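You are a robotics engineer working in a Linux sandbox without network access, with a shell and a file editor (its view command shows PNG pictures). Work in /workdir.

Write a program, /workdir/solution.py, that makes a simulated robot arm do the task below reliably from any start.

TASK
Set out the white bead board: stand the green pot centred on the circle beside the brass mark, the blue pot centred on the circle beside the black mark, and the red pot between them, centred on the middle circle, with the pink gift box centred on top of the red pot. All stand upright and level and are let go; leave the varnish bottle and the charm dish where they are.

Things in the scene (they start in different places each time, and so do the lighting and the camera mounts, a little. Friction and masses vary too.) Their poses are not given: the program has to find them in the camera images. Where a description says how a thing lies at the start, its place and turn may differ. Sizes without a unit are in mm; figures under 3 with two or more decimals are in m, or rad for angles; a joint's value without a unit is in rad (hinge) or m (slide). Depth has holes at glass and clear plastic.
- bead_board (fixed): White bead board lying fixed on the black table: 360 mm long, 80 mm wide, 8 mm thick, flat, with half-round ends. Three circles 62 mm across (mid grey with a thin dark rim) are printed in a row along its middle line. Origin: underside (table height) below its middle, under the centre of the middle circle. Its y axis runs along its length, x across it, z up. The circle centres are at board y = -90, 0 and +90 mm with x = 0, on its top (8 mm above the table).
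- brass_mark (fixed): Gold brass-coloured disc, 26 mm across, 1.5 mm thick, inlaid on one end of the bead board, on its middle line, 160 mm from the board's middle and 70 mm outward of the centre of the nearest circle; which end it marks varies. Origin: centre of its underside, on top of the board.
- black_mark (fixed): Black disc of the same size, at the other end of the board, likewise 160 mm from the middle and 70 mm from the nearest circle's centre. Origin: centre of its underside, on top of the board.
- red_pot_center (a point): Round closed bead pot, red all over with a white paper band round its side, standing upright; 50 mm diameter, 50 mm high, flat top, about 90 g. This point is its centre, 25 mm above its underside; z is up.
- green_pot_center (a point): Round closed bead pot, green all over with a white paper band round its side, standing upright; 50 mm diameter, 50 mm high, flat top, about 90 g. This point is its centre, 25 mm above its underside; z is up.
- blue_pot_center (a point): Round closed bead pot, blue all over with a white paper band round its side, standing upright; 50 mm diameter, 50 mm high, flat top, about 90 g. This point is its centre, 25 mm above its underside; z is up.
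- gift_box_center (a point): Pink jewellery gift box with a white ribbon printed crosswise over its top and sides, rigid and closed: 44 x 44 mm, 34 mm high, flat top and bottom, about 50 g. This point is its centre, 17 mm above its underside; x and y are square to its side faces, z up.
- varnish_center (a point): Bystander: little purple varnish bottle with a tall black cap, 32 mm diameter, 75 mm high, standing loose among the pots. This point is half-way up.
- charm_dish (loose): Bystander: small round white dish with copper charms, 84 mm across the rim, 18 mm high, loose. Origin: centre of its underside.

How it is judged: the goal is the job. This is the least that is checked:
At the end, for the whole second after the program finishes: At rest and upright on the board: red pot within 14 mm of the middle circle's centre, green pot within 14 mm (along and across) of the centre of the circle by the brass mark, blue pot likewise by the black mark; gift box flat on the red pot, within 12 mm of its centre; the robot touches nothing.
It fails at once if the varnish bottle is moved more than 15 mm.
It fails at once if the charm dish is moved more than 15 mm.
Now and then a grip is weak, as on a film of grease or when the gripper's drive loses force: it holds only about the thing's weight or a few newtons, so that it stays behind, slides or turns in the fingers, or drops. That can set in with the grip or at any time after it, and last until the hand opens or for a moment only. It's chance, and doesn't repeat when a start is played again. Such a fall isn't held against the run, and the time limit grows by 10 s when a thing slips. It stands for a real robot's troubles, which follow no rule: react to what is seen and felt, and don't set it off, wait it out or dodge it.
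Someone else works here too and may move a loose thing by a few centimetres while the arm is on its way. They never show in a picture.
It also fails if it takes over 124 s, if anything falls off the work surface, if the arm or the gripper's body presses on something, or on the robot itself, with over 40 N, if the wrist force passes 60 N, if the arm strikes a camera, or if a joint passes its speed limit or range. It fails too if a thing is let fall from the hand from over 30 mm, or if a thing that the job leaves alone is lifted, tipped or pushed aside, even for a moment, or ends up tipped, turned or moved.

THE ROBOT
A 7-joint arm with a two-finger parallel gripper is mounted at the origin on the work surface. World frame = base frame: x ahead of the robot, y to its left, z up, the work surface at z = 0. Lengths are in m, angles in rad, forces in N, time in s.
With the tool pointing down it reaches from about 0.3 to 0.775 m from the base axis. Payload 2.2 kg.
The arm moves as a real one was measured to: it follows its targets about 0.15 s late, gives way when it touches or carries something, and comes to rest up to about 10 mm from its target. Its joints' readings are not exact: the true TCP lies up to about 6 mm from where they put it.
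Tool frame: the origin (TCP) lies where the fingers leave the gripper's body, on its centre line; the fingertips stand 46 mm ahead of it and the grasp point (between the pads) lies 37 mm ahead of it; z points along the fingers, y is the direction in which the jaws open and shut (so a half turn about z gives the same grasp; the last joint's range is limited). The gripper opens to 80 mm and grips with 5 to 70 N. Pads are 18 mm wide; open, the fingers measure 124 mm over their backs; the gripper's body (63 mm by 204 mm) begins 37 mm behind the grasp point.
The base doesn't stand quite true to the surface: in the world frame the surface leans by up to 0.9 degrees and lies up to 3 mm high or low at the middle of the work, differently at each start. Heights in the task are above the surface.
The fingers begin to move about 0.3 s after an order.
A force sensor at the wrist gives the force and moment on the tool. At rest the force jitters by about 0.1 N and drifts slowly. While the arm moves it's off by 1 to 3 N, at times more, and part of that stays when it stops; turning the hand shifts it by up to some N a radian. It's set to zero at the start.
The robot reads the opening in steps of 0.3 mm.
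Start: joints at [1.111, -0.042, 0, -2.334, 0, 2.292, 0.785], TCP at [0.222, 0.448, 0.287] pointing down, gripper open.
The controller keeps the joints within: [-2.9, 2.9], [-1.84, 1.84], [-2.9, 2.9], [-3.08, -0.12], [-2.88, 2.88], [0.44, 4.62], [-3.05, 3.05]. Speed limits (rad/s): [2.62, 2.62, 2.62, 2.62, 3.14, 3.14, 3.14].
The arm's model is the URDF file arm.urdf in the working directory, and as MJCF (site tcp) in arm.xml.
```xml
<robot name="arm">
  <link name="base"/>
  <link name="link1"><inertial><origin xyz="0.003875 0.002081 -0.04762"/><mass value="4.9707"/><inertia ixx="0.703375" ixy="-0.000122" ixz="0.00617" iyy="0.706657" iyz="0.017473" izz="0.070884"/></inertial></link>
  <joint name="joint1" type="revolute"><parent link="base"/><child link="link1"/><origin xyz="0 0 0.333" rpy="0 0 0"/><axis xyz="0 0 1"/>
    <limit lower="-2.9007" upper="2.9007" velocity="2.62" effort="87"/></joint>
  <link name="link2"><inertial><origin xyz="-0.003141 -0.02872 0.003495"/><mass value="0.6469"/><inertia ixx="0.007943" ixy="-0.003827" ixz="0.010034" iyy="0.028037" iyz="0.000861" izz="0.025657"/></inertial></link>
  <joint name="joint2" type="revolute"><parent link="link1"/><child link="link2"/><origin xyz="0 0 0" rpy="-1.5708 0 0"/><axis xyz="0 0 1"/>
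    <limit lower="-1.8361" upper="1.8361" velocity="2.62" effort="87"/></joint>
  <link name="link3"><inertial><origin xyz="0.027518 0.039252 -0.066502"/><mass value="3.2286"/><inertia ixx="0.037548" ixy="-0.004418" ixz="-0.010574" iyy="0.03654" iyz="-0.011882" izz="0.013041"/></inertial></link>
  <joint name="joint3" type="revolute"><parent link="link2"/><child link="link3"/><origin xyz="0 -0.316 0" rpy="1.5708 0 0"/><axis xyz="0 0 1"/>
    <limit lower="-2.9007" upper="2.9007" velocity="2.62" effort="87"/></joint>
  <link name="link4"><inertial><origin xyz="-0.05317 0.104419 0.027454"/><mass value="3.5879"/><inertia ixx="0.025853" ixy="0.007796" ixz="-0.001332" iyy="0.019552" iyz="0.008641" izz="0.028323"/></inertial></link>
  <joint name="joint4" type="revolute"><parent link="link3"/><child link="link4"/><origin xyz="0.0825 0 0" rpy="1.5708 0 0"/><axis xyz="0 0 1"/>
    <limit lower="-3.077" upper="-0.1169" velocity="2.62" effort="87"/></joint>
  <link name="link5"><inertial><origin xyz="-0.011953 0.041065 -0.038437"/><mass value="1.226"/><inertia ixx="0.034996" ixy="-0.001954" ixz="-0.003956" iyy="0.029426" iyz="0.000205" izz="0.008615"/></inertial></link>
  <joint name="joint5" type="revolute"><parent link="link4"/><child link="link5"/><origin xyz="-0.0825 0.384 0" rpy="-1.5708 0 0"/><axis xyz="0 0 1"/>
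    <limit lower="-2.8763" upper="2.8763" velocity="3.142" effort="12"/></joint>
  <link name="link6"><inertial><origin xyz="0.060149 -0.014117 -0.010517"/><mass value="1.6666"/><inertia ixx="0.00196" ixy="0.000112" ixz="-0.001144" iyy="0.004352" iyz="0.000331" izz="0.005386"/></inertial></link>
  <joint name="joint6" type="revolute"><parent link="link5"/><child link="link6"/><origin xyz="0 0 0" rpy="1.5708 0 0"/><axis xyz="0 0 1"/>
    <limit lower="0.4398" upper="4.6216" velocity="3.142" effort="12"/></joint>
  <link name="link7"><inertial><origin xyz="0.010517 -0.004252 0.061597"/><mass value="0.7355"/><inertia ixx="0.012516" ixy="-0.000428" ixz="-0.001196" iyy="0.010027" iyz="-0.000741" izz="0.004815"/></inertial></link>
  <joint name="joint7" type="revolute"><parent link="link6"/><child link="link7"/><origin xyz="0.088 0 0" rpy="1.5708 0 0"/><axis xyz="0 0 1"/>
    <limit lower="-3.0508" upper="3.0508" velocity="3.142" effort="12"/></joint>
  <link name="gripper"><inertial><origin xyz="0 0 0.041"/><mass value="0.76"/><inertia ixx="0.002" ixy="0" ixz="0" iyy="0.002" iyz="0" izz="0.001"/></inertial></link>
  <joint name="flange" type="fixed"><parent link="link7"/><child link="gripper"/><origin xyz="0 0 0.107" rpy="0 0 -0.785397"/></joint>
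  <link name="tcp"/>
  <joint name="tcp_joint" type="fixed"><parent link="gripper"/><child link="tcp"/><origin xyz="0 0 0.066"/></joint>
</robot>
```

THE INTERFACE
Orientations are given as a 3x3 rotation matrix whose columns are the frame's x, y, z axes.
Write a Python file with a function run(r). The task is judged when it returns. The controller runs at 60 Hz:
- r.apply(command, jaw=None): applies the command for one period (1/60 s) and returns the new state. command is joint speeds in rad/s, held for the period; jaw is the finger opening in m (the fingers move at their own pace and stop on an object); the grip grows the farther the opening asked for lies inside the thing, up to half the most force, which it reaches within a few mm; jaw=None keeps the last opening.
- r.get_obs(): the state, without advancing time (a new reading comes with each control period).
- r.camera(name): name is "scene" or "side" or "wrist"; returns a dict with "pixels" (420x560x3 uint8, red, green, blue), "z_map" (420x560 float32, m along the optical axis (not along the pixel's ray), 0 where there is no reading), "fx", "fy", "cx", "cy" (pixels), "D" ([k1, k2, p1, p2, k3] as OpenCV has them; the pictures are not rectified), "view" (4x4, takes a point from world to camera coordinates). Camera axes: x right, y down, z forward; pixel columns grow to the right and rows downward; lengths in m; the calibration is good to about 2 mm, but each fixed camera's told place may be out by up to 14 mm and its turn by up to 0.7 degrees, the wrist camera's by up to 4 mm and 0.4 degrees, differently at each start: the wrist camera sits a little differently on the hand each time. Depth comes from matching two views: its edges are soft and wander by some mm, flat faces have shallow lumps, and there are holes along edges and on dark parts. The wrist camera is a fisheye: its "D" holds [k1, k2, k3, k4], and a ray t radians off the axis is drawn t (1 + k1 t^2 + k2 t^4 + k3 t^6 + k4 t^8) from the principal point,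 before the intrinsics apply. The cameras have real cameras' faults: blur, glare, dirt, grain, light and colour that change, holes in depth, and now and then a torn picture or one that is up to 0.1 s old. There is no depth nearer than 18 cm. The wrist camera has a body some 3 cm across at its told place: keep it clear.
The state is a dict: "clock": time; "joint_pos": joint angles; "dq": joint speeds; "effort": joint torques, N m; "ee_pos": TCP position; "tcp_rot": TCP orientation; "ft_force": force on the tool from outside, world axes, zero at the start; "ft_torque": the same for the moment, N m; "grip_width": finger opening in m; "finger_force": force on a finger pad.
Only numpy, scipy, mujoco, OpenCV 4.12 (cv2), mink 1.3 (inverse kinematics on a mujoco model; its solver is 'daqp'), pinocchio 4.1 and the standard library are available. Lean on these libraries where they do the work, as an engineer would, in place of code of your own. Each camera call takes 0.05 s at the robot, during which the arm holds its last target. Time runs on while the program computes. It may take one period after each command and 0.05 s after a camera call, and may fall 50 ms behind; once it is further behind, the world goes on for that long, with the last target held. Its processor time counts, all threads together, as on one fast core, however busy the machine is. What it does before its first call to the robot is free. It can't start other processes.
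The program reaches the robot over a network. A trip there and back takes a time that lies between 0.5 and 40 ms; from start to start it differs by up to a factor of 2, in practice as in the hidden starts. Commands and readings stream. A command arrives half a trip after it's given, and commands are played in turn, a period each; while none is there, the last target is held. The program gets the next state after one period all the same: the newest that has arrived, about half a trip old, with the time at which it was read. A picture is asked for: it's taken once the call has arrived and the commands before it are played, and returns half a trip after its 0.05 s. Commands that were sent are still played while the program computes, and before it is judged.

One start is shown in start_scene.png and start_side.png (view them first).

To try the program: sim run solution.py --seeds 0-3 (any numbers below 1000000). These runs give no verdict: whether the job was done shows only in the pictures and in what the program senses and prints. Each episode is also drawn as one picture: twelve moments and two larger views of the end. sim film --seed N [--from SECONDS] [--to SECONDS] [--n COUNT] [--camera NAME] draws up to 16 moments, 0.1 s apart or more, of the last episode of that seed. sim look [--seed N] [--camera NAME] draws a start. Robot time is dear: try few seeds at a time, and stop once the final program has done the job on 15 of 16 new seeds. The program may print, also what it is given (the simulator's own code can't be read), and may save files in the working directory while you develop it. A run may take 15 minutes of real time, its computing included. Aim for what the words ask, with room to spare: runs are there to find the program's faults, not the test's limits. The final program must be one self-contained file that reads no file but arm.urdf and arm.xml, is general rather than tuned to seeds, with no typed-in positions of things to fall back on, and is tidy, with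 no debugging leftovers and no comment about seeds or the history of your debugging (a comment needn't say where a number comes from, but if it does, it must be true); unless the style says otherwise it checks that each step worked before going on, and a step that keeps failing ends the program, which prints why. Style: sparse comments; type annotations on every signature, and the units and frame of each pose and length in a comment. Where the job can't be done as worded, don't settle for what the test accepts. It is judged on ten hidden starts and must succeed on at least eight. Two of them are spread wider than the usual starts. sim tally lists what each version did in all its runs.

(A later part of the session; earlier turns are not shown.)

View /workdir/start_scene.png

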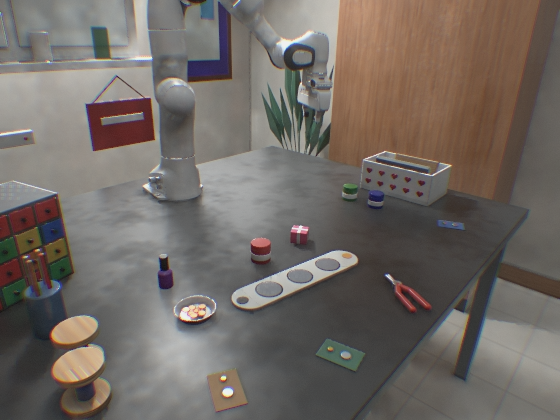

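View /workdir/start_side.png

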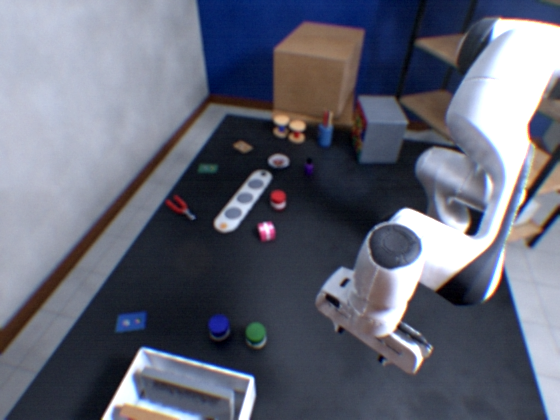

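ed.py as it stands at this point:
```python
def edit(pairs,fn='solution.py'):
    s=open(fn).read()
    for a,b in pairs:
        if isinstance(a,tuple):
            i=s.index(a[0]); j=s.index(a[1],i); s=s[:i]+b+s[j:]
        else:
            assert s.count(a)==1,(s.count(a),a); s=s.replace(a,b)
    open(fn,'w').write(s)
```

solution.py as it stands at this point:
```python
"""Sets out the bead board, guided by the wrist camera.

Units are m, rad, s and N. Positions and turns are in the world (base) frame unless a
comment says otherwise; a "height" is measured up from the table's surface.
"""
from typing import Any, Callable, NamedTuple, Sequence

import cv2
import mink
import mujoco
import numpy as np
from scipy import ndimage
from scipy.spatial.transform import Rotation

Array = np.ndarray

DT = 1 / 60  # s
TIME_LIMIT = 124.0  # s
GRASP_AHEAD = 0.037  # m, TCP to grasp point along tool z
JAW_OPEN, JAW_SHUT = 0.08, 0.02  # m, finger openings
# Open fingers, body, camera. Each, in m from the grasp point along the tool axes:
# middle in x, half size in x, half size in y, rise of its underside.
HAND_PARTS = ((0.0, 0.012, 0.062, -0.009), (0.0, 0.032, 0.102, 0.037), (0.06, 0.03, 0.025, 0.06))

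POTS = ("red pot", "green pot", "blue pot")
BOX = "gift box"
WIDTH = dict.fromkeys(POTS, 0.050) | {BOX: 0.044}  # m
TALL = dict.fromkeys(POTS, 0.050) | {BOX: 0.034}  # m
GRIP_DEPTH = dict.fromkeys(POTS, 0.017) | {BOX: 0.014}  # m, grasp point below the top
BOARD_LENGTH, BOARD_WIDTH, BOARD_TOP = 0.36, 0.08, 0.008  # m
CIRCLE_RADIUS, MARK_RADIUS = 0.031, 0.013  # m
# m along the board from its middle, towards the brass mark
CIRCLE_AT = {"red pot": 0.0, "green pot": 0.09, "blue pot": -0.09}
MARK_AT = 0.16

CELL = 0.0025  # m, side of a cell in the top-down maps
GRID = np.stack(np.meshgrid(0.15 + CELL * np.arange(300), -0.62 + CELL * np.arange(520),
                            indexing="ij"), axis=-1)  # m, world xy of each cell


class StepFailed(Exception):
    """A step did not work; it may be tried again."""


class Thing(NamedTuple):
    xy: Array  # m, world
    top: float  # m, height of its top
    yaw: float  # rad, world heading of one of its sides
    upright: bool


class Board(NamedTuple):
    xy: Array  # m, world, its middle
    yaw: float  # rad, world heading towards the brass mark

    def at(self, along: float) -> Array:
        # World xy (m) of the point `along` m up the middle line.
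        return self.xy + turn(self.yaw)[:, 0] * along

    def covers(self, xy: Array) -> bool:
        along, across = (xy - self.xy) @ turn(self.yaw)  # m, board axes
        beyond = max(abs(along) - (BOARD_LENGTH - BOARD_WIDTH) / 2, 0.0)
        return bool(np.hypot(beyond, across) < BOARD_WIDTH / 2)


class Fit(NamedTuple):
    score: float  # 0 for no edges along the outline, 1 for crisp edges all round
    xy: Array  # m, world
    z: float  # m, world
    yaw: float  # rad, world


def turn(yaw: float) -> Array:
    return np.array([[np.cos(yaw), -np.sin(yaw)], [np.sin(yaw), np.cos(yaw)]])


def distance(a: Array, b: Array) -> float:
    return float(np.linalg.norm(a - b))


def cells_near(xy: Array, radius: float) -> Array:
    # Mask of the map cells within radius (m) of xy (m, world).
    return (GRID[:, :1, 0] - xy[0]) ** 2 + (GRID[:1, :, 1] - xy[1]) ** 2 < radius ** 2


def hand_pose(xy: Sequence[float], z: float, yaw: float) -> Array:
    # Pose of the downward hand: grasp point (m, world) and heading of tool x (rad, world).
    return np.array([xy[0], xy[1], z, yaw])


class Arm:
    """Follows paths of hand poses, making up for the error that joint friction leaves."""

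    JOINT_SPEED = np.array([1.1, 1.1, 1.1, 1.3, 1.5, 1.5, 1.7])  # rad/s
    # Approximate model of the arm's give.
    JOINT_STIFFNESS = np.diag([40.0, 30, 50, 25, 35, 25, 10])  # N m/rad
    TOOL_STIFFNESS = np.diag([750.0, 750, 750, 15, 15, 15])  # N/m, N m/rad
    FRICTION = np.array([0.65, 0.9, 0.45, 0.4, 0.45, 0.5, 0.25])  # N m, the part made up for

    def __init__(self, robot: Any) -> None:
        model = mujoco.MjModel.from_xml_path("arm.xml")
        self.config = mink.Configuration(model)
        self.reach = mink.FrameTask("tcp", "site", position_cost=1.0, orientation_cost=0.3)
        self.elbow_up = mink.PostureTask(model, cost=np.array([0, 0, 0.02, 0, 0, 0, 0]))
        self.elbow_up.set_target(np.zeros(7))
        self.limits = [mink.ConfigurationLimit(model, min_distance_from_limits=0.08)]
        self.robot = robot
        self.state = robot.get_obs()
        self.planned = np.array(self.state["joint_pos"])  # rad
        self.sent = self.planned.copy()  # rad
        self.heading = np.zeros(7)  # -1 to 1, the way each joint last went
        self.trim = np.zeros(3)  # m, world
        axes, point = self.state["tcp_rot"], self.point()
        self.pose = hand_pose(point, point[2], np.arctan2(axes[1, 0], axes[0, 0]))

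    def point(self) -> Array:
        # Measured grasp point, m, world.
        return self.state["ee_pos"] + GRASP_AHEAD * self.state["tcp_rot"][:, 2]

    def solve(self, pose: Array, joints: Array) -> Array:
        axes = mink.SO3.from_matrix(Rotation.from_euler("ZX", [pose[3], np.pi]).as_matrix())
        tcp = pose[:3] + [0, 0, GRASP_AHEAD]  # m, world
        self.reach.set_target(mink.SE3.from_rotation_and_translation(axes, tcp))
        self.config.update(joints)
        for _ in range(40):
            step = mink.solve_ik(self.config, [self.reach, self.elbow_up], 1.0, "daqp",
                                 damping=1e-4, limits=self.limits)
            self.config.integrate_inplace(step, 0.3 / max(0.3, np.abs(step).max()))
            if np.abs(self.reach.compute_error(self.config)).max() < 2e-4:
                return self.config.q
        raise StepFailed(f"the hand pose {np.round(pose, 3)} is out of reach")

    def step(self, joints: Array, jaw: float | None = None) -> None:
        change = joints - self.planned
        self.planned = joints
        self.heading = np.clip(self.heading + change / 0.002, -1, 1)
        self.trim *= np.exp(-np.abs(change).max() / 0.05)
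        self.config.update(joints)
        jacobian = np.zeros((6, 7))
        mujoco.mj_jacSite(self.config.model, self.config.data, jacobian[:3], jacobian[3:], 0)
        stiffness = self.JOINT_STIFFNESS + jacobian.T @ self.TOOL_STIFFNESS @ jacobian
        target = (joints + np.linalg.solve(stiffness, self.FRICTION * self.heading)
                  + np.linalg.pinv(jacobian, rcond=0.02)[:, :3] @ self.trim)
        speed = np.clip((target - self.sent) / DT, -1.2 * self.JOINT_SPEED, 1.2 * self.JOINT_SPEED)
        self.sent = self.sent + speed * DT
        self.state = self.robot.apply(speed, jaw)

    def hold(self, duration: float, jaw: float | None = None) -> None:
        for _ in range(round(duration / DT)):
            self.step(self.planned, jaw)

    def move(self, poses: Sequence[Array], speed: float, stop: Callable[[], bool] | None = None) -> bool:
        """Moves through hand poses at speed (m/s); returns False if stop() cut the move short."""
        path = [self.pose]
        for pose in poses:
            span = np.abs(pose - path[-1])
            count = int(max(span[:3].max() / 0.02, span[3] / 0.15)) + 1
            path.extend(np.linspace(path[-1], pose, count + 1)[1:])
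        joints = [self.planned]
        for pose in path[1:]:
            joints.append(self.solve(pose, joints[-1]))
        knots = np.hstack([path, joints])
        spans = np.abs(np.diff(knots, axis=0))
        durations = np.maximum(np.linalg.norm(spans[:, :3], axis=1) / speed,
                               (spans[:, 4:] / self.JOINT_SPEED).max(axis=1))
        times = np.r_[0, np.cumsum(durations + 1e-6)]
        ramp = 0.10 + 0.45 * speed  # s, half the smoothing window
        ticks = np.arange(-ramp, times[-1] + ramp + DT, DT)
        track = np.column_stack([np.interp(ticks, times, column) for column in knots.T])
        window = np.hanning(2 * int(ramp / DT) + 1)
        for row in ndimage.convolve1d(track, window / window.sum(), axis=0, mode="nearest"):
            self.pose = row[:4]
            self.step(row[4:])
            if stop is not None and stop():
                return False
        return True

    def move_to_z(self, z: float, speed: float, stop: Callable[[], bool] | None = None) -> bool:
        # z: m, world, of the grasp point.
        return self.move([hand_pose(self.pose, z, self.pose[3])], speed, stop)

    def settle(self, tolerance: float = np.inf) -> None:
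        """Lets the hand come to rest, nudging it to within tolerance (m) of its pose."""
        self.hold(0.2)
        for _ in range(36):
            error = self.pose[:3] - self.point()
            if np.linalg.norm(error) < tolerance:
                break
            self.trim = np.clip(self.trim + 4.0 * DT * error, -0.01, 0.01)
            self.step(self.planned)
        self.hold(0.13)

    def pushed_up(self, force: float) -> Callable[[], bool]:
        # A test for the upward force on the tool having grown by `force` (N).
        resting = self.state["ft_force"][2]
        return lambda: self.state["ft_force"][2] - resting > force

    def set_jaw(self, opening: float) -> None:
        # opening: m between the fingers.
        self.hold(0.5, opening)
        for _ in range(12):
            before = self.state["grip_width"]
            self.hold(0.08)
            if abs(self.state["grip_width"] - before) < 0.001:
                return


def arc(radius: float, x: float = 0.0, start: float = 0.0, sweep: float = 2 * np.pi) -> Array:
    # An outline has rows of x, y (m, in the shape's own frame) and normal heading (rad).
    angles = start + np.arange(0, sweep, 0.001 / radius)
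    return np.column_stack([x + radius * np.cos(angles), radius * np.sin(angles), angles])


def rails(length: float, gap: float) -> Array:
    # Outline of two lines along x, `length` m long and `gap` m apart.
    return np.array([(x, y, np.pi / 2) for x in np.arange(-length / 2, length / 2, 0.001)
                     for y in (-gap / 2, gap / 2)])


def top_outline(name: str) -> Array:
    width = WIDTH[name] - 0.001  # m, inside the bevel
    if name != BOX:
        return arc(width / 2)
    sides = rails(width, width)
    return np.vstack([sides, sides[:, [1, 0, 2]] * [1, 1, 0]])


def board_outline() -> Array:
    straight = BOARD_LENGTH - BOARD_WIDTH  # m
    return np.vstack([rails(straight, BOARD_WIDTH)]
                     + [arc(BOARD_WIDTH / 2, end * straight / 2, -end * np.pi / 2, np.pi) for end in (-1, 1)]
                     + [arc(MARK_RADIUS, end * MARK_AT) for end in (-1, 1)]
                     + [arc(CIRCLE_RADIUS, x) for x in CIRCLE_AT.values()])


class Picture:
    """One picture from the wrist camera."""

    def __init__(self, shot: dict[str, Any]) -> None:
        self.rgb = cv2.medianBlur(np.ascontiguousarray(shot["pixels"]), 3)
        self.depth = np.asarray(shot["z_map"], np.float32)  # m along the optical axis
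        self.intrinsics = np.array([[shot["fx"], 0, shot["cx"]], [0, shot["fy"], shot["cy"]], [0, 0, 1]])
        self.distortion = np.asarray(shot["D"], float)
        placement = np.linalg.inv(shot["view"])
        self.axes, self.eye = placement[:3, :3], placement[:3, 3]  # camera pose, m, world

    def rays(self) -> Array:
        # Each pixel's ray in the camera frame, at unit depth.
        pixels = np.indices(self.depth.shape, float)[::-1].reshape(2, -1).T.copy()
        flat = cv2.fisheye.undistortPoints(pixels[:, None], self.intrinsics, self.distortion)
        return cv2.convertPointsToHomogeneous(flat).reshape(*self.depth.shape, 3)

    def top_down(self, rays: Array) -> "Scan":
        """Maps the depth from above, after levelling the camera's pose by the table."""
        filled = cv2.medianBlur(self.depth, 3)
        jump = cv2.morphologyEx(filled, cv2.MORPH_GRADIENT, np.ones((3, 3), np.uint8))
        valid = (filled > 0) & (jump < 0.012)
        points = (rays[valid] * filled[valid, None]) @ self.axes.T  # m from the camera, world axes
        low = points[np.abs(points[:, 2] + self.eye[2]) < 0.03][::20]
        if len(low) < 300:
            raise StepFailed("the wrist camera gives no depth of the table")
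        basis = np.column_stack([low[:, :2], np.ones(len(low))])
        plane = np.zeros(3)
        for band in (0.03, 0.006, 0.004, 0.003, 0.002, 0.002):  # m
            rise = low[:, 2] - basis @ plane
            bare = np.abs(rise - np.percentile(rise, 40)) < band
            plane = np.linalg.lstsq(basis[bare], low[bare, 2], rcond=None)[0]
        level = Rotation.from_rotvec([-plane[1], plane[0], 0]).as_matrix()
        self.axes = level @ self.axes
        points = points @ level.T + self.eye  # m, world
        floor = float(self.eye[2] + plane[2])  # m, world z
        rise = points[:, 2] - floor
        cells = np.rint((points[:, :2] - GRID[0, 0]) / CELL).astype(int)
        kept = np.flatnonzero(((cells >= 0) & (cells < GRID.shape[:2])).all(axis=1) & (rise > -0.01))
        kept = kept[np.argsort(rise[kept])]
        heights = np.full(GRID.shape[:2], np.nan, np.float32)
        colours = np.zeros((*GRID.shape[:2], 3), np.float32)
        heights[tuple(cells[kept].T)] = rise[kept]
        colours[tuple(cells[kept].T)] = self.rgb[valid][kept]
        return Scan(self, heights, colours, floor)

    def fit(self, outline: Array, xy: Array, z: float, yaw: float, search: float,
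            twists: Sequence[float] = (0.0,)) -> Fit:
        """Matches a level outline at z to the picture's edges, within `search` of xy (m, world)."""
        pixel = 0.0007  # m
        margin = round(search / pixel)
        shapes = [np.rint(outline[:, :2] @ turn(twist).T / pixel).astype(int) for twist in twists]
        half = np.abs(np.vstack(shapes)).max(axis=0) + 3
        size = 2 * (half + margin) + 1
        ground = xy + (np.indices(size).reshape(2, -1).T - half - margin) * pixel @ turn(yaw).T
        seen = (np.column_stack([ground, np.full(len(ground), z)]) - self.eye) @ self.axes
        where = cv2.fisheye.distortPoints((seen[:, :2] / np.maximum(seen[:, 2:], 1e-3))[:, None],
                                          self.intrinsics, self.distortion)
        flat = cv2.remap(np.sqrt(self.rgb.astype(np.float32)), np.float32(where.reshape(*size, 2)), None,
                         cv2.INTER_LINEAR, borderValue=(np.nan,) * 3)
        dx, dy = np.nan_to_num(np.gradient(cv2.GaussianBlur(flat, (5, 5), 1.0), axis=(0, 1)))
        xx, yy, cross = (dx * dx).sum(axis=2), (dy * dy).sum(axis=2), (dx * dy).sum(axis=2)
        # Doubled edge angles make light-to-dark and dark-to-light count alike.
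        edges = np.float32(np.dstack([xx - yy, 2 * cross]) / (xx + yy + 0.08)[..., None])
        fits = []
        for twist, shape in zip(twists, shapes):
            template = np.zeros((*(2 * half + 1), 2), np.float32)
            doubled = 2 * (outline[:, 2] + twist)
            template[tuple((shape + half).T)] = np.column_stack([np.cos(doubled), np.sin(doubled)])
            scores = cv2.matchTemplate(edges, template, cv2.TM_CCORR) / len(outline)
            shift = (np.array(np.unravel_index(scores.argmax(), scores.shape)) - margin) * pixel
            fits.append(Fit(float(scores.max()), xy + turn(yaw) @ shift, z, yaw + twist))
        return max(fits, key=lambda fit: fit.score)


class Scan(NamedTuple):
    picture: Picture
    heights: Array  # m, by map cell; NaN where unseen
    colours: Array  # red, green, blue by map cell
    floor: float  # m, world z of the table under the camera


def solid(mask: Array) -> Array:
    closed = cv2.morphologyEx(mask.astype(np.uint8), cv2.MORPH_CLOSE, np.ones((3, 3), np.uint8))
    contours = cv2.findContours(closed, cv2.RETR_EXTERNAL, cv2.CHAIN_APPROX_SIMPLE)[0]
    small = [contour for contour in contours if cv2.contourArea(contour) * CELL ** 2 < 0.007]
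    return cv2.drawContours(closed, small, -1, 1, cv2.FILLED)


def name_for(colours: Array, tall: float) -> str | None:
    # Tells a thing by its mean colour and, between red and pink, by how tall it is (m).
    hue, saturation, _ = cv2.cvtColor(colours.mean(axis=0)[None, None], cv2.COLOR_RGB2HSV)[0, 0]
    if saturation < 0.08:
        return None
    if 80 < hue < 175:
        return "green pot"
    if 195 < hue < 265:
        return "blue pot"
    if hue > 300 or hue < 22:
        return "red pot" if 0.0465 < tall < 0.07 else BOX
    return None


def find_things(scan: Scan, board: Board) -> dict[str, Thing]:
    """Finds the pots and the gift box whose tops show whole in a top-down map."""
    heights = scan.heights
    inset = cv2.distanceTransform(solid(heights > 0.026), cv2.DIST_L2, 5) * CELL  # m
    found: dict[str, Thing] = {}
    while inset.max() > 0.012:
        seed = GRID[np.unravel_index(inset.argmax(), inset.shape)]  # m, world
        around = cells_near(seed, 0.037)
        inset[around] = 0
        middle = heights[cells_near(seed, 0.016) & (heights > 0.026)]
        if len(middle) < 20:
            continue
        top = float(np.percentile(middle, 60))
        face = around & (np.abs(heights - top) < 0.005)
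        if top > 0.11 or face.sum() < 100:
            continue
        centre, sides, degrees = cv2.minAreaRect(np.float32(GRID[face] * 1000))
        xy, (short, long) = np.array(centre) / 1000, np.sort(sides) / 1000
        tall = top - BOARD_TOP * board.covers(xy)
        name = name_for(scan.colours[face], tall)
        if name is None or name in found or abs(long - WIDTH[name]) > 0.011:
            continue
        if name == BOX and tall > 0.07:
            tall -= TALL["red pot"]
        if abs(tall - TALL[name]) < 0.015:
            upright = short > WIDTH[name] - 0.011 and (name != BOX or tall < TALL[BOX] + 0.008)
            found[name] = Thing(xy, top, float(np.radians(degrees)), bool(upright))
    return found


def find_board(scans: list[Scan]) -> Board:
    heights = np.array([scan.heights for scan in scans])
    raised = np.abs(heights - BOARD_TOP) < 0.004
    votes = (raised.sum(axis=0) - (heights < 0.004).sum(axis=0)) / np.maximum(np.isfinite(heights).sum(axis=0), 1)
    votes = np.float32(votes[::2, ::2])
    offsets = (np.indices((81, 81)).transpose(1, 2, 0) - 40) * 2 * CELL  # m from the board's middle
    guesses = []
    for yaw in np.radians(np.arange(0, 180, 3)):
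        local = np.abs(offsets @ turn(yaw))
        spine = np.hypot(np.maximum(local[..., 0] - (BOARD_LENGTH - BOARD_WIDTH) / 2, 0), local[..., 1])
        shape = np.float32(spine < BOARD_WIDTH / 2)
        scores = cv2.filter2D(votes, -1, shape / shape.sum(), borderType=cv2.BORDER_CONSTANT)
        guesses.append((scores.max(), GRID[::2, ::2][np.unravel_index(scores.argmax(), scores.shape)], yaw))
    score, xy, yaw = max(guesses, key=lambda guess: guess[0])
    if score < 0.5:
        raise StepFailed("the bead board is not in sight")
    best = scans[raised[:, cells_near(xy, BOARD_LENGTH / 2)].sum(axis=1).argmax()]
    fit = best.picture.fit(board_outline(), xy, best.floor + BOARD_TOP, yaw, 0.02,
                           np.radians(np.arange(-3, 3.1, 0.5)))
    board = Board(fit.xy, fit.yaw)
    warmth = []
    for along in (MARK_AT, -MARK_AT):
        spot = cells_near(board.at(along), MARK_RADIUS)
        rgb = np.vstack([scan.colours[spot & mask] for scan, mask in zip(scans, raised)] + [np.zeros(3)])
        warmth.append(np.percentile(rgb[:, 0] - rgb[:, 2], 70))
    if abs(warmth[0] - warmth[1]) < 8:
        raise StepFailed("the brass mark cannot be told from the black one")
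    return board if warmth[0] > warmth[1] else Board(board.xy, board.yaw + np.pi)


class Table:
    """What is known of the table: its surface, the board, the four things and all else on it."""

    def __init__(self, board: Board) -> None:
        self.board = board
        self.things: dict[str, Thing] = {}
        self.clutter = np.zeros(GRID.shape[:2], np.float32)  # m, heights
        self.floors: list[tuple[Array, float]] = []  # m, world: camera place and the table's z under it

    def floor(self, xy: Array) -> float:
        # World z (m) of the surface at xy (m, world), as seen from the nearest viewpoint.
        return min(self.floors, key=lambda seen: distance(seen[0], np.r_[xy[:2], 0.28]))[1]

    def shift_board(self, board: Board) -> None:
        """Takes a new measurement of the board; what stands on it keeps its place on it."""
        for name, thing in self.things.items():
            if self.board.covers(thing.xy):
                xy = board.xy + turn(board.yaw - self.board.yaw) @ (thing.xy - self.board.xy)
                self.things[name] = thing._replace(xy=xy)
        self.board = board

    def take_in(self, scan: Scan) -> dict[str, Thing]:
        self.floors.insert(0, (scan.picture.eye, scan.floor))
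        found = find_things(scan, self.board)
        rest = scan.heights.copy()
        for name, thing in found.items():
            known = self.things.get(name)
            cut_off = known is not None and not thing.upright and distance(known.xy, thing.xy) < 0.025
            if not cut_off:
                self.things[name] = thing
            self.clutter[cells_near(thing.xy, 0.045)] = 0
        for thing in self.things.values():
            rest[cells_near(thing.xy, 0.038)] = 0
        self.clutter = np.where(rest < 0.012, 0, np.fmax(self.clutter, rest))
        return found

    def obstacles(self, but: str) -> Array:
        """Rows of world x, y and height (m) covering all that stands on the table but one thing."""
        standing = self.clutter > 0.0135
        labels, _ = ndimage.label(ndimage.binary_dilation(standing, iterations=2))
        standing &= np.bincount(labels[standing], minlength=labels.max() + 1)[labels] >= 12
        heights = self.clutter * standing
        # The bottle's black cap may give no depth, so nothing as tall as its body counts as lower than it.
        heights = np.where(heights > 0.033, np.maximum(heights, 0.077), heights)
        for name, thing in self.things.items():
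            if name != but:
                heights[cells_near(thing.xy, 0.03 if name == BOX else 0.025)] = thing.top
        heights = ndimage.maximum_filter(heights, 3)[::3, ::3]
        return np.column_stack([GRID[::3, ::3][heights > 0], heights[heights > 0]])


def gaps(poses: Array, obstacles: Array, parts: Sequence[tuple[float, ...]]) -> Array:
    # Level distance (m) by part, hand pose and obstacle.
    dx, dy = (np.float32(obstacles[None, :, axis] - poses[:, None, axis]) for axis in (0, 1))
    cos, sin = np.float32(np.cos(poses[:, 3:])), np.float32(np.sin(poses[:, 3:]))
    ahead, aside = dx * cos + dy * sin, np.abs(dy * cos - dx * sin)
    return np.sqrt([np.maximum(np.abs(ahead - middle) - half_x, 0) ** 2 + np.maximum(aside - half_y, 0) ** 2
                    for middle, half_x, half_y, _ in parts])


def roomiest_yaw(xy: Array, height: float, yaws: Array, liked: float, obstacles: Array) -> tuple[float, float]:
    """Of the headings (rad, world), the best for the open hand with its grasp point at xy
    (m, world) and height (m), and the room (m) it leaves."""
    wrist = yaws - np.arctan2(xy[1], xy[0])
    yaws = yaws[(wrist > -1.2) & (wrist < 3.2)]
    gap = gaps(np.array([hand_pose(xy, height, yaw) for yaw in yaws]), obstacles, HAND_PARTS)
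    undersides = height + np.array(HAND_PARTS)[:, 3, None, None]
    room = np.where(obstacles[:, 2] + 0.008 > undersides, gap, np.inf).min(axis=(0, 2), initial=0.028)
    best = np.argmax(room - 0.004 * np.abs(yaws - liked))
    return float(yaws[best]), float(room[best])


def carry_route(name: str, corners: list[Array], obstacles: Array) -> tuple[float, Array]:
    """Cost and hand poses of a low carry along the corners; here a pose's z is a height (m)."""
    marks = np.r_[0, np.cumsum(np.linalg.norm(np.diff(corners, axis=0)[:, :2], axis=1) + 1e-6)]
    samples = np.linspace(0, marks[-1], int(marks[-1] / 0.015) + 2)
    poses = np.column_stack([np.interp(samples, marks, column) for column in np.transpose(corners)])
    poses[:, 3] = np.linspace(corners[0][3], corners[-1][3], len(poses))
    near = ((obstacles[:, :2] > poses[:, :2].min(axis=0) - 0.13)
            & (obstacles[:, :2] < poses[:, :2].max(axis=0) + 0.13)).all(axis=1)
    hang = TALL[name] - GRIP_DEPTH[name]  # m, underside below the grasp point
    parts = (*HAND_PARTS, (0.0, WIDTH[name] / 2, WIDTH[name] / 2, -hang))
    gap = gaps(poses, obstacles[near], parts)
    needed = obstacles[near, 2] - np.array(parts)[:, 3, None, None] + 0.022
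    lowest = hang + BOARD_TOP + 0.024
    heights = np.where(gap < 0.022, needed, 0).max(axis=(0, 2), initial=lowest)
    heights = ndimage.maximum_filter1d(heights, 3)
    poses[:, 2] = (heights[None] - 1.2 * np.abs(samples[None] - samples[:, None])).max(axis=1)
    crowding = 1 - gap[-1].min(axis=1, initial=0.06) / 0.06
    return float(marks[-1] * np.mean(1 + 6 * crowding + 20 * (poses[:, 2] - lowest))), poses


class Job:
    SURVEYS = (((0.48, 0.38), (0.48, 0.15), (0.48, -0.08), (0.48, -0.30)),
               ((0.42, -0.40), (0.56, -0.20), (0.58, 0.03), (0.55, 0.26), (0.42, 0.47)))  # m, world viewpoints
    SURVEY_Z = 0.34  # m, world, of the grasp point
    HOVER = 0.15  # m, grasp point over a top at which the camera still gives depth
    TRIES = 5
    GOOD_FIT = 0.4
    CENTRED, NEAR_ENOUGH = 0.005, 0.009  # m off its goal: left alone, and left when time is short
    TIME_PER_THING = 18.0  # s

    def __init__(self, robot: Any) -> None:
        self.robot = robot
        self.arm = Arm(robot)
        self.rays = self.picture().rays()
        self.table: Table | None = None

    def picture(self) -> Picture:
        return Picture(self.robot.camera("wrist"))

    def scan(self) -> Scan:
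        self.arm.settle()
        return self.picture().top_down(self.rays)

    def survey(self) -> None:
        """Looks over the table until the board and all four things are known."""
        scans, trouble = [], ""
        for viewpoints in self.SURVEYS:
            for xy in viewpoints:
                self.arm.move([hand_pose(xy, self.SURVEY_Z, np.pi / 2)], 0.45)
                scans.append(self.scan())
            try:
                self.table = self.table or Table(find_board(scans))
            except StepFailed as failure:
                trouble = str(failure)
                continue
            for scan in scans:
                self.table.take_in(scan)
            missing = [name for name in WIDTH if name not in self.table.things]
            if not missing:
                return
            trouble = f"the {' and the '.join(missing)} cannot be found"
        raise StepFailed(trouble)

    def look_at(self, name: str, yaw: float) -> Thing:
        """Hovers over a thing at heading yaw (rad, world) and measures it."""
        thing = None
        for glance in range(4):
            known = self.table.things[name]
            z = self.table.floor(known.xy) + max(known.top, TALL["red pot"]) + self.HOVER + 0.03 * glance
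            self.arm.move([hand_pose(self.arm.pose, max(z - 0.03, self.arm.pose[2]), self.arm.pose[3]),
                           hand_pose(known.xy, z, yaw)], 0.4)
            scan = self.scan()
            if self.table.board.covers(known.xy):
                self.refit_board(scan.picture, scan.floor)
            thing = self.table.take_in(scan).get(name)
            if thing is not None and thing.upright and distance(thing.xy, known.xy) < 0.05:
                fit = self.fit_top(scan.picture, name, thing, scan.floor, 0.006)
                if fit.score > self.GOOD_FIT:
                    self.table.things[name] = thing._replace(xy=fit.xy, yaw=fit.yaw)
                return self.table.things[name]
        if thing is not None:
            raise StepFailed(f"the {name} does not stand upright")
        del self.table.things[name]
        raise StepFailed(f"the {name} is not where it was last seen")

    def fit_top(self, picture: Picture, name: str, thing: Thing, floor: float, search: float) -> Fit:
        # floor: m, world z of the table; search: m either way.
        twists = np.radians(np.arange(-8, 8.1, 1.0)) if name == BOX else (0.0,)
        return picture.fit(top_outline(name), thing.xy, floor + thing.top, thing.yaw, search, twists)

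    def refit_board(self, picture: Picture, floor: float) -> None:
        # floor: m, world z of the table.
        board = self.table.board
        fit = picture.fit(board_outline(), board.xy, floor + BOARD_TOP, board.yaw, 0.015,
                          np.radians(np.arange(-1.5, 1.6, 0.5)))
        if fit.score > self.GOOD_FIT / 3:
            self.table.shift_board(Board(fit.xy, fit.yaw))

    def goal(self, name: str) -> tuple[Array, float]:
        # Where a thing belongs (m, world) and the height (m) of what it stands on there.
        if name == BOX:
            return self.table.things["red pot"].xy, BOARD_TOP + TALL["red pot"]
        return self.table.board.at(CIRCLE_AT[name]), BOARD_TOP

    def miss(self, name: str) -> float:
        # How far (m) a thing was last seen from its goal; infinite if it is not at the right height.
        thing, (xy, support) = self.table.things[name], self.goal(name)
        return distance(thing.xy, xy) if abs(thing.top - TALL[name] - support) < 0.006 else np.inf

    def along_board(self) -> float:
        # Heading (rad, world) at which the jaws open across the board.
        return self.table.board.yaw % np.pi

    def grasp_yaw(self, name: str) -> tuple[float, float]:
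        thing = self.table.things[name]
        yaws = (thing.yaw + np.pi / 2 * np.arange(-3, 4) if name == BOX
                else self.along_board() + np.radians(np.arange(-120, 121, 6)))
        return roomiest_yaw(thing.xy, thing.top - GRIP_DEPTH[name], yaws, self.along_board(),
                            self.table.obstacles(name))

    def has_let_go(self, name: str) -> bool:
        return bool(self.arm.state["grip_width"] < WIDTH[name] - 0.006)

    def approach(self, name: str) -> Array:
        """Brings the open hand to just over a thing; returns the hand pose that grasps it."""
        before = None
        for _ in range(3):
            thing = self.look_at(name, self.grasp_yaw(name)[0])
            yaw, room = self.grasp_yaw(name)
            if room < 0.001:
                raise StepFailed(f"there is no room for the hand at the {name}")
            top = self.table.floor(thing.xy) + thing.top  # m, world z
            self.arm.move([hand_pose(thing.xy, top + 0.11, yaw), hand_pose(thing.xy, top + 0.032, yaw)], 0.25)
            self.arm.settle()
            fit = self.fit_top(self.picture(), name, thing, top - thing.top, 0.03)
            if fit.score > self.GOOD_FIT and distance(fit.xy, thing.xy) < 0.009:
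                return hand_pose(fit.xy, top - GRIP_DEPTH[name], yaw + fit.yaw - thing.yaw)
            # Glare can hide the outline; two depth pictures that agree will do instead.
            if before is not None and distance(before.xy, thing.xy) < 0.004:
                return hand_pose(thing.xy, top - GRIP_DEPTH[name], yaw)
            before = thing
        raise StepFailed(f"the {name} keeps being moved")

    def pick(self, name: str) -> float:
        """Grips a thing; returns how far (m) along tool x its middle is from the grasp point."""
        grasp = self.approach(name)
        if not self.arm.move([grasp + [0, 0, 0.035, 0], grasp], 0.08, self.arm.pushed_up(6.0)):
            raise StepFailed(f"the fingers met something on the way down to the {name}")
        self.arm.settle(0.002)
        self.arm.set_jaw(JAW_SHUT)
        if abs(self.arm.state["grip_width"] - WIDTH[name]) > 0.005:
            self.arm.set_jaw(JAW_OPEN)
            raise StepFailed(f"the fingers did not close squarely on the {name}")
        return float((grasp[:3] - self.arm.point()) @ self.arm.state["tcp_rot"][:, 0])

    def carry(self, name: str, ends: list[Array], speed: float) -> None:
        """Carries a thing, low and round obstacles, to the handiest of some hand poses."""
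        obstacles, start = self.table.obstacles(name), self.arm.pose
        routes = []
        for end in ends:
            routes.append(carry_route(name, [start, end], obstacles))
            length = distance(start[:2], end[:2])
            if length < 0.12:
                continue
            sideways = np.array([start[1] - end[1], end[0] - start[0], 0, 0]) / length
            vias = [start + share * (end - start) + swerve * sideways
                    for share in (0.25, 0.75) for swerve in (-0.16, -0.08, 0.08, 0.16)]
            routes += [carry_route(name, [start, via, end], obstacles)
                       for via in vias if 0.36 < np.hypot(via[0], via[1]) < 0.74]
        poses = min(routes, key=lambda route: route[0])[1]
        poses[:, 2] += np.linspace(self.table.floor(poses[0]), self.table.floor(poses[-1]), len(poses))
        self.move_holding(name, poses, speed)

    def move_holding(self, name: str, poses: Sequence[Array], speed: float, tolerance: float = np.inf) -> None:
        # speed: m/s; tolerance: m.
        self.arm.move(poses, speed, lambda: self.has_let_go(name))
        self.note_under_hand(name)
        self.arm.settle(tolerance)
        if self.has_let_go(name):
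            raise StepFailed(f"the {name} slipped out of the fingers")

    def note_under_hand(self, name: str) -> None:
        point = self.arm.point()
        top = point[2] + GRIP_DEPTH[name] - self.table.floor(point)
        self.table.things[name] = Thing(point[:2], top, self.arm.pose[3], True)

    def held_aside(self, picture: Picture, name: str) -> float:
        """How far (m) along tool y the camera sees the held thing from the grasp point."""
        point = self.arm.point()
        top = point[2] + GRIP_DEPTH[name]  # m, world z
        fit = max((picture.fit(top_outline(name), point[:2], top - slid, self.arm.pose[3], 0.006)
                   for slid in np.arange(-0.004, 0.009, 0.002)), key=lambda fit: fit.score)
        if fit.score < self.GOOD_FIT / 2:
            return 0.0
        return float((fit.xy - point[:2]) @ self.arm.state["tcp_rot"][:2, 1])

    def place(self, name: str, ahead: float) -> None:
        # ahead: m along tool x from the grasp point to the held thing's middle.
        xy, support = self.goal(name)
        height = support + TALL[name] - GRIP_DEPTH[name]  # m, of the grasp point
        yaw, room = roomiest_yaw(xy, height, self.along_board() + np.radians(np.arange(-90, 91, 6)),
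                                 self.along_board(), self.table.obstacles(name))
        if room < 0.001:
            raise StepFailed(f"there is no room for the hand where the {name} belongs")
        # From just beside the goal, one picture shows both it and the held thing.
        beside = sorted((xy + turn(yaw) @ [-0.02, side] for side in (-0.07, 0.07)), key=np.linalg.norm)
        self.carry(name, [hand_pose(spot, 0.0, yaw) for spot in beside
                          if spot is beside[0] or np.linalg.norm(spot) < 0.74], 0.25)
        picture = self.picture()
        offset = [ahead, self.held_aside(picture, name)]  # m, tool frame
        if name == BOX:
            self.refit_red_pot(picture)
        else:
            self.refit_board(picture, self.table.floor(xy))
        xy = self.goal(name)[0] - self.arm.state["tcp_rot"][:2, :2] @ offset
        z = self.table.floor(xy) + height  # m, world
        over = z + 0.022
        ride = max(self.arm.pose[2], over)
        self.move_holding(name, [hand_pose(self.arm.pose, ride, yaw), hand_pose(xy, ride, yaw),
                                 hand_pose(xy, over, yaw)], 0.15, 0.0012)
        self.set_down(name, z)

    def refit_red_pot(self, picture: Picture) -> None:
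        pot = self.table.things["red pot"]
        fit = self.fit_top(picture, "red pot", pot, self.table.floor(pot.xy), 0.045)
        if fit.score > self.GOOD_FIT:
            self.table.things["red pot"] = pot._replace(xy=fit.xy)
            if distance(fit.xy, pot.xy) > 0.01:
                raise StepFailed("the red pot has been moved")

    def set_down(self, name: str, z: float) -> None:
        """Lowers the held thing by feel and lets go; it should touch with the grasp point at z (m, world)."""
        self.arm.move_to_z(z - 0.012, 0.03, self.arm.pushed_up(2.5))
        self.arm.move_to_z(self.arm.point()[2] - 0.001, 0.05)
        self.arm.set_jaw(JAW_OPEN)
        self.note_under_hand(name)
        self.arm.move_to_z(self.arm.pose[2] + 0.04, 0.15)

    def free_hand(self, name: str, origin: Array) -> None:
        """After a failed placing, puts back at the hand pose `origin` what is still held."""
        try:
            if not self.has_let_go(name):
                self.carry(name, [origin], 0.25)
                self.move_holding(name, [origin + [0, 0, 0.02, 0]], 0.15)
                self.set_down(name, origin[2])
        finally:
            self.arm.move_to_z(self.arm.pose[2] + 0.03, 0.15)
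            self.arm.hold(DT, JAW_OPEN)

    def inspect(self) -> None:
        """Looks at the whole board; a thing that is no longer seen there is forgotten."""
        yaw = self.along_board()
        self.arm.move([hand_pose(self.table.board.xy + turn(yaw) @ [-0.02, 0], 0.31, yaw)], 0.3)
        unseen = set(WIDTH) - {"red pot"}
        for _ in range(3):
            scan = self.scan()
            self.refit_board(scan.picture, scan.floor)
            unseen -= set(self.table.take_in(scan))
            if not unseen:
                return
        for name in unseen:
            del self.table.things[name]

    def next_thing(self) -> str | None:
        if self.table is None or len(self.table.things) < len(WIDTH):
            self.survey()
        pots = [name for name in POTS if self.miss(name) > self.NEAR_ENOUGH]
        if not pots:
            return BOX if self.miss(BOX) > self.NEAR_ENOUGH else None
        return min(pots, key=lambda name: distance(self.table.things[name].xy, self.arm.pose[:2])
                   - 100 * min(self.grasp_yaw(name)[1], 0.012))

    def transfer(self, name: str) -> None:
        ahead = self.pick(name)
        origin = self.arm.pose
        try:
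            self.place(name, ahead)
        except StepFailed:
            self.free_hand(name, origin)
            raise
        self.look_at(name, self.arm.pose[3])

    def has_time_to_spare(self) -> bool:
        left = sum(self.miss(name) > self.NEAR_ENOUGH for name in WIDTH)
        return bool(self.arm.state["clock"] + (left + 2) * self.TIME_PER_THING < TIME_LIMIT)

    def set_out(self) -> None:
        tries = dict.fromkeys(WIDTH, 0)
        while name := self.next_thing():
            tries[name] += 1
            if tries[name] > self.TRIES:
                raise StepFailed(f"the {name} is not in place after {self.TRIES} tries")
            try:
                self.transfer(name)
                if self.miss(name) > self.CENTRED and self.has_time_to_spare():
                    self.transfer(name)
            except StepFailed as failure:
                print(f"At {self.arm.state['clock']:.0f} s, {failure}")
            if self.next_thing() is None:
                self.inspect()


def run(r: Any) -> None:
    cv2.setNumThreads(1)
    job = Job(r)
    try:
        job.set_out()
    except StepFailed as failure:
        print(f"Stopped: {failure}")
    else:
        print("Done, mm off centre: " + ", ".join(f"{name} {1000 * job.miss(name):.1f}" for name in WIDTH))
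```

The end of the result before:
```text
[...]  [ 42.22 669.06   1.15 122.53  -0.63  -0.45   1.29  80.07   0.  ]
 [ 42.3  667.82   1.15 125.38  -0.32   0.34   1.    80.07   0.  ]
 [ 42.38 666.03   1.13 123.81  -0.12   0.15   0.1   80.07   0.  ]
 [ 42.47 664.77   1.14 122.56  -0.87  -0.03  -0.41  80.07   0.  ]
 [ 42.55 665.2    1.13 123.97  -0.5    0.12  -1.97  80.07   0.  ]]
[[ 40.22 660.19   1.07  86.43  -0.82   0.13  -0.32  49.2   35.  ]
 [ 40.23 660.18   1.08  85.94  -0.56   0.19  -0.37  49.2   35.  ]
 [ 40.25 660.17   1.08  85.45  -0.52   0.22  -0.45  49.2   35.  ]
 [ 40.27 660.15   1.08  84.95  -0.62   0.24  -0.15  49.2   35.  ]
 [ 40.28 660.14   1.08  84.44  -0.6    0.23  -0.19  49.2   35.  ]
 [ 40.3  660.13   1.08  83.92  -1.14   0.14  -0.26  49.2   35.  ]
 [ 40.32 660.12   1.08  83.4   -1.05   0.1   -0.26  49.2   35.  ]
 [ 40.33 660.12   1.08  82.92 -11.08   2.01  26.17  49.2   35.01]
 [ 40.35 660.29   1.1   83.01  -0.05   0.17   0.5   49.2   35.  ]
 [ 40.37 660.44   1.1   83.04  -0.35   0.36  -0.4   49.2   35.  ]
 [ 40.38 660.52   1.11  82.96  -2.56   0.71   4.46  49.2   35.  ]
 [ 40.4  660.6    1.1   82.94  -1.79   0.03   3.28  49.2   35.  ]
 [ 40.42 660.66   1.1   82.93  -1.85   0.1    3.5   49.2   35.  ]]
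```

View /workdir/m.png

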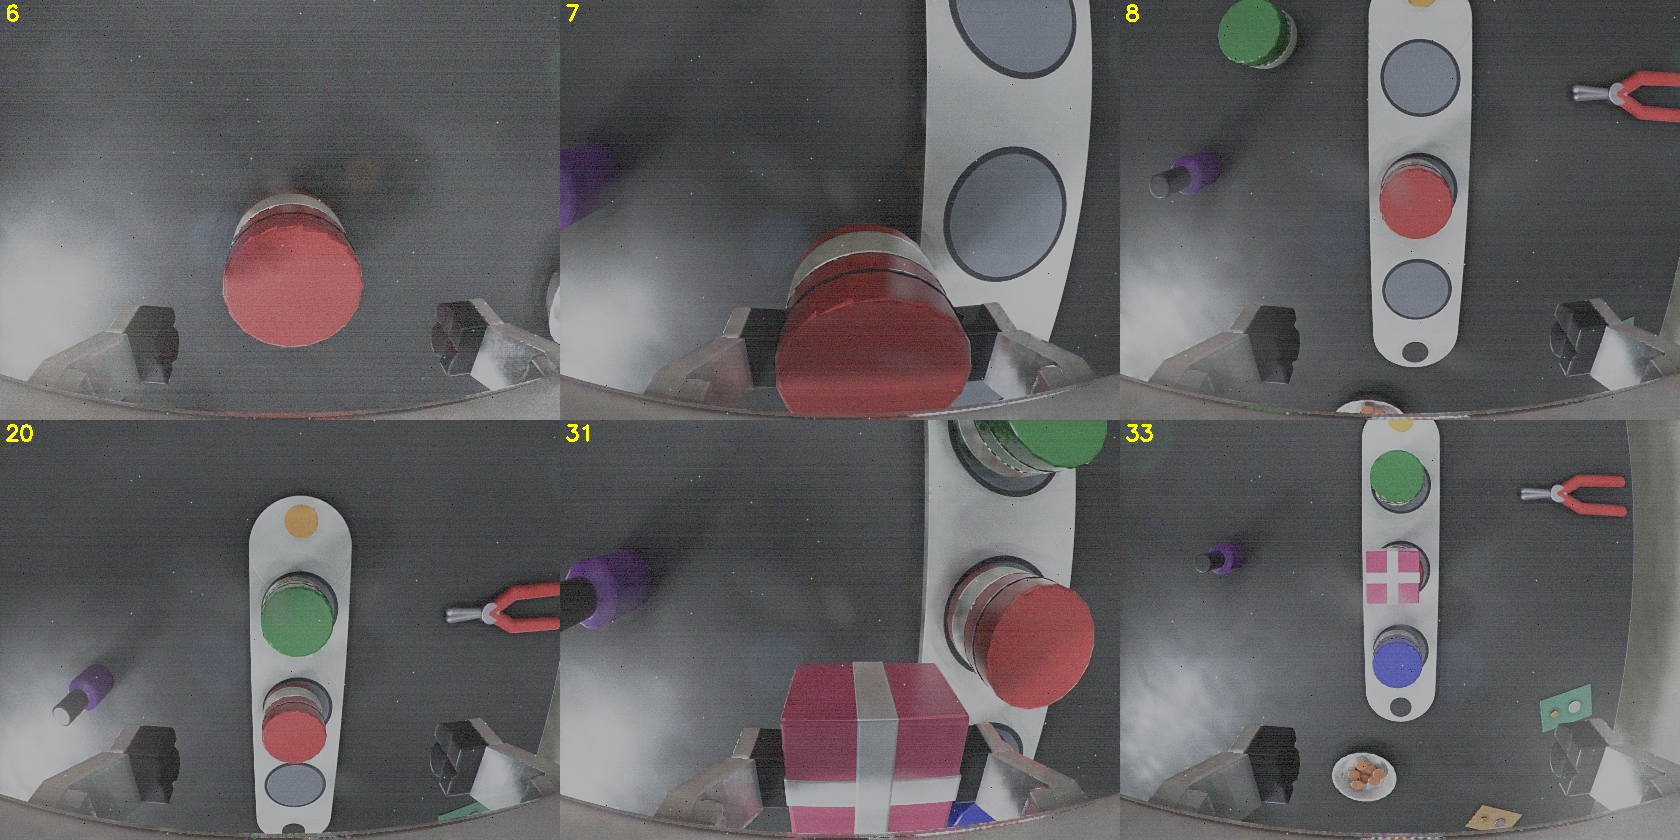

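```bash
cd /workdir; python3 - <<'E'
from ed import edit
edit([
('''    def move(self, poses: Sequence[Array], speed: float, stop: Callable[[], bool] | None = None) -> bool:
''','''    def nudge(self) -> float:
        """Trims the hand's level error a little; returns that error (m)."""
        error = (self.pose[:3] - self.point()) * [1, 1, 0]
        self.trim = np.clip(self.trim + 3.5 * DT * error, -0.01, 0.01)
        return float(np.linalg.norm(error))

    def move(self, poses: Sequence[Array], speed: float, stop: Callable[[], bool] | None = None) -> bool:
'''),
(("    def move_to_z(","    def set_jaw"),'''    def move_to_z(self, z: float, speed: float, stop: Callable[[], bool] | None = None) -> bool:
        # z: m, world, of the grasp point.
        return self.move([hand_pose(self.pose, z, self.pose[3])], speed, stop)

    def feel_down(self, z: float, speed: float, force: float) -> bool:
        """Goes straight down towards z (m, world); returns True if a push of `force` (N) stopped it."""
        resting = self.state["ft_force"][2]

        def steer_and_feel() -> bool:
            self.nudge()
            return bool(self.state["ft_force"][2] - resting > force)

        return not self.move_to_z(z, speed, steer_and_feel)

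    def settle(self, tolerance: float = np.inf) -> None:
        """Lets the hand come to rest, nudging it to within tolerance (m) of its place."""
        self.hold(0.2)
        for _ in range(36):
            if self.nudge() < tolerance:
                break
            self.step(self.planned)
        self.hold(0.13)

'''),
('''        if not self.arm.move([grasp + [0, 0, 0.035, 0], grasp], 0.08, self.arm.pushed_up(6.0)):
''','''        self.arm.move([grasp + [0, 0, 0.04, 0]], 0.08)
        if self.arm.feel_down(grasp[2], 0.05, 6.0):
'''),
("self.arm.move_to_z(z - 0.012, 0.03, self.arm.pushed_up(2.5))","self.arm.feel_down(z - 0.012, 0.02, 3.0)"),
("hand_pose(xy, over, yaw)], 0.15, 0.0012)","hand_pose(xy, over, yaw)], 0.15)"),
(", speed: float, tolerance: float = np.inf) -> None:\n        # speed: m/s; tolerance: m.\n",", speed: float) -> None:\n"),
("self.arm.settle(tolerance)","self.arm.settle()"),
("    sides = rails(width, width)","    sides = np.vstack([rails(width, width), rails(width, RIBBON_WIDTH)])"),
("[arc(CIRCLE_RADIUS, x) for x in CIRCLE_AT.values()]","[arc(radius, x) for radius in RIM_RADII for x in CIRCLE_AT.values()]"),
("CIRCLE_RADIUS, MARK_RADIUS = 0.031, 0.013  # m","RIM_RADII, MARK_RADIUS, RIBBON_WIDTH = (0.028, 0.031), 0.013, 0.008  # m"),
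("            shift = (np.array(np.unr","            scores = cv2.GaussianBlur(scores, (5, 5), 1.0, borderType=cv2.BORDER_CONSTANT)\n            shift = (np.array(np.unr"),
])
E
cat > off2.py <<'E'
import solution as S
from solution import *
import pickle,glob,sys
np.set_printoptions(precision=2,suppress=True,linewidth=150)
rec,_=pickle.load(open('data/r_15531750.pkl','rb'))
P=[Picture(r[1]) for r in rec]; rays=P[0].rays(); b=find_board([p.top_down(rays) for p in P[1:5]])
s=P[8].top_down(rays)
print([(r,round(P[8].fit(arc(r/1e3),b.xy,s.floor+.008,0,.015).score,2)) for r in np.arange(26,33,.5).tolist()])
s=P[25].top_down(rays); t=find_things(s,b)[BOX]
print([(r,round(P[26].fit(rails(.04,r/1e3),t.xy,s.floor+t.top,t.yaw,.004).score,2)) for r in range(6,13)])
mar=cv2.minAreaRect; last=[0]; out=[]
def m2(x): last[0]=mar(x); return last[0]
cv2.minAreaRect=m2; nf=S.name_for
def n2(c,t):
    n=nf(c,t); out.append((str(n),*cv2.cvtColor(c.mean(axis=0)[None, None], cv2.COLOR_RGB2HSV)[0, 0],t*1e3,*sorted(last[0][1]))); return n
S.name_for=n2
for fn in glob.glob('data/r_*.pkl'):
    rec,_=pickle.load(open(fn,'rb')); P=[Picture(r[1]) for r in rec]; b=find_board([p.top_down(rays) for p in P[1:5]])
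    for p in P:
        if p.eye[2]>.25: find_things(p.top_down(rays),b)
for n in set(o[0] for o in out):
    A=np.array([o[1:] for o in out if o[0]==n]); A[:,0]=(A[:,0]+60)%360-60; print(n,len(A)); print(np.percentile(A,[0,5,20,50,95,100],axis=0).T)
E
python3 off2.py
```

```text
[(26.0, 0.45), (26.5, 0.57), (27.0, 0.77), (27.5, 0.87), (28.0, 0.89), (28.5, 0.84), (29.0, 0.86), (29.5, 0.88), (30.0, 0.87), (30.5, 0.92), (31.0, 0.94), (31.5, 0.88), (32.0, 0.73), (32.5, 0.54)]
[(6, 0.34), (7, 0.52), (8, 0.66), (9, 0.66), (10, 0.63), (11, 0.46), (12, 0.25)]
blue pot 16
[[235.2  235.78 236.7  239.16 239.59 239.6 ]
 [  0.41   0.46   0.5    0.51   0.59   0.6 ]
 [143.97 150.17 152.66 154.1  169.58 171.37]
 [ 50.18  50.21  50.26  50.41  50.66  50.78]
 [ 38.89  39.55  42.32  45.    47.68  48.22]
 [ 45.    45.72  47.5   47.5   49.26  50.  ]]
None 1
[[-41.62 -41.62 -41.62 -41.62 -41.62 -41.62]
 [  0.07   0.07   0.07   0.07   0.07   0.07]
 [176.74 176.74 176.74 176.74 176.74 176.74]
 [ 34.97  34.97  34.97  34.97  34.97  34.97]
 [ 45.17  45.17  45.17  45.17  45.17  45.17]
 [ 45.39  45.39  45.39  45.39  45.39  45.39]]
red pot 20
[[ -2.46  -2.34  -2.21  -1.82  -0.83  -0.76]
 [  0.36   0.41   0.45   0.47   0.59   0.62]
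 [141.45 145.33 152.1  157.   168.81 170.36]
 [ 50.19  50.22  50.31  50.43  50.76  50.85]
 [ 38.32  38.32  43.86  47.5   47.73  47.73]
 [ 45.    45.91  47.5   47.5   50.01  50.12]]
gift box 22
[[-41.86 -39.11 -27.83 -23.07 -22.25 -20.19]
 [  0.12   0.16   0.22   0.27   0.29   0.31]
 [160.28 166.72 168.41 170.51 174.64 174.71]
 [ 34.57  34.68  34.93  34.99  85.07  85.1 ]
 [ 30.    40.12  43.9   44.37  45.67  46.02]
 [ 44.72  44.88  45.11  45.65  46.7   47.05]]
green pot 26
[[121.91 121.93 122.07 124.95 131.63 133.49]
 [  0.3    0.3    0.33   0.36   0.38   0.38]
 [109.02 111.17 112.55 118.71 129.96 152.34]
 [ 50.17  50.2   50.23  50.3   50.6   50.89]
 [ 44.19  45.    45.    47.5   47.73  47.73]
 [ 45.    45.62  47.5   47.5   48.83  49.5 ]]
```

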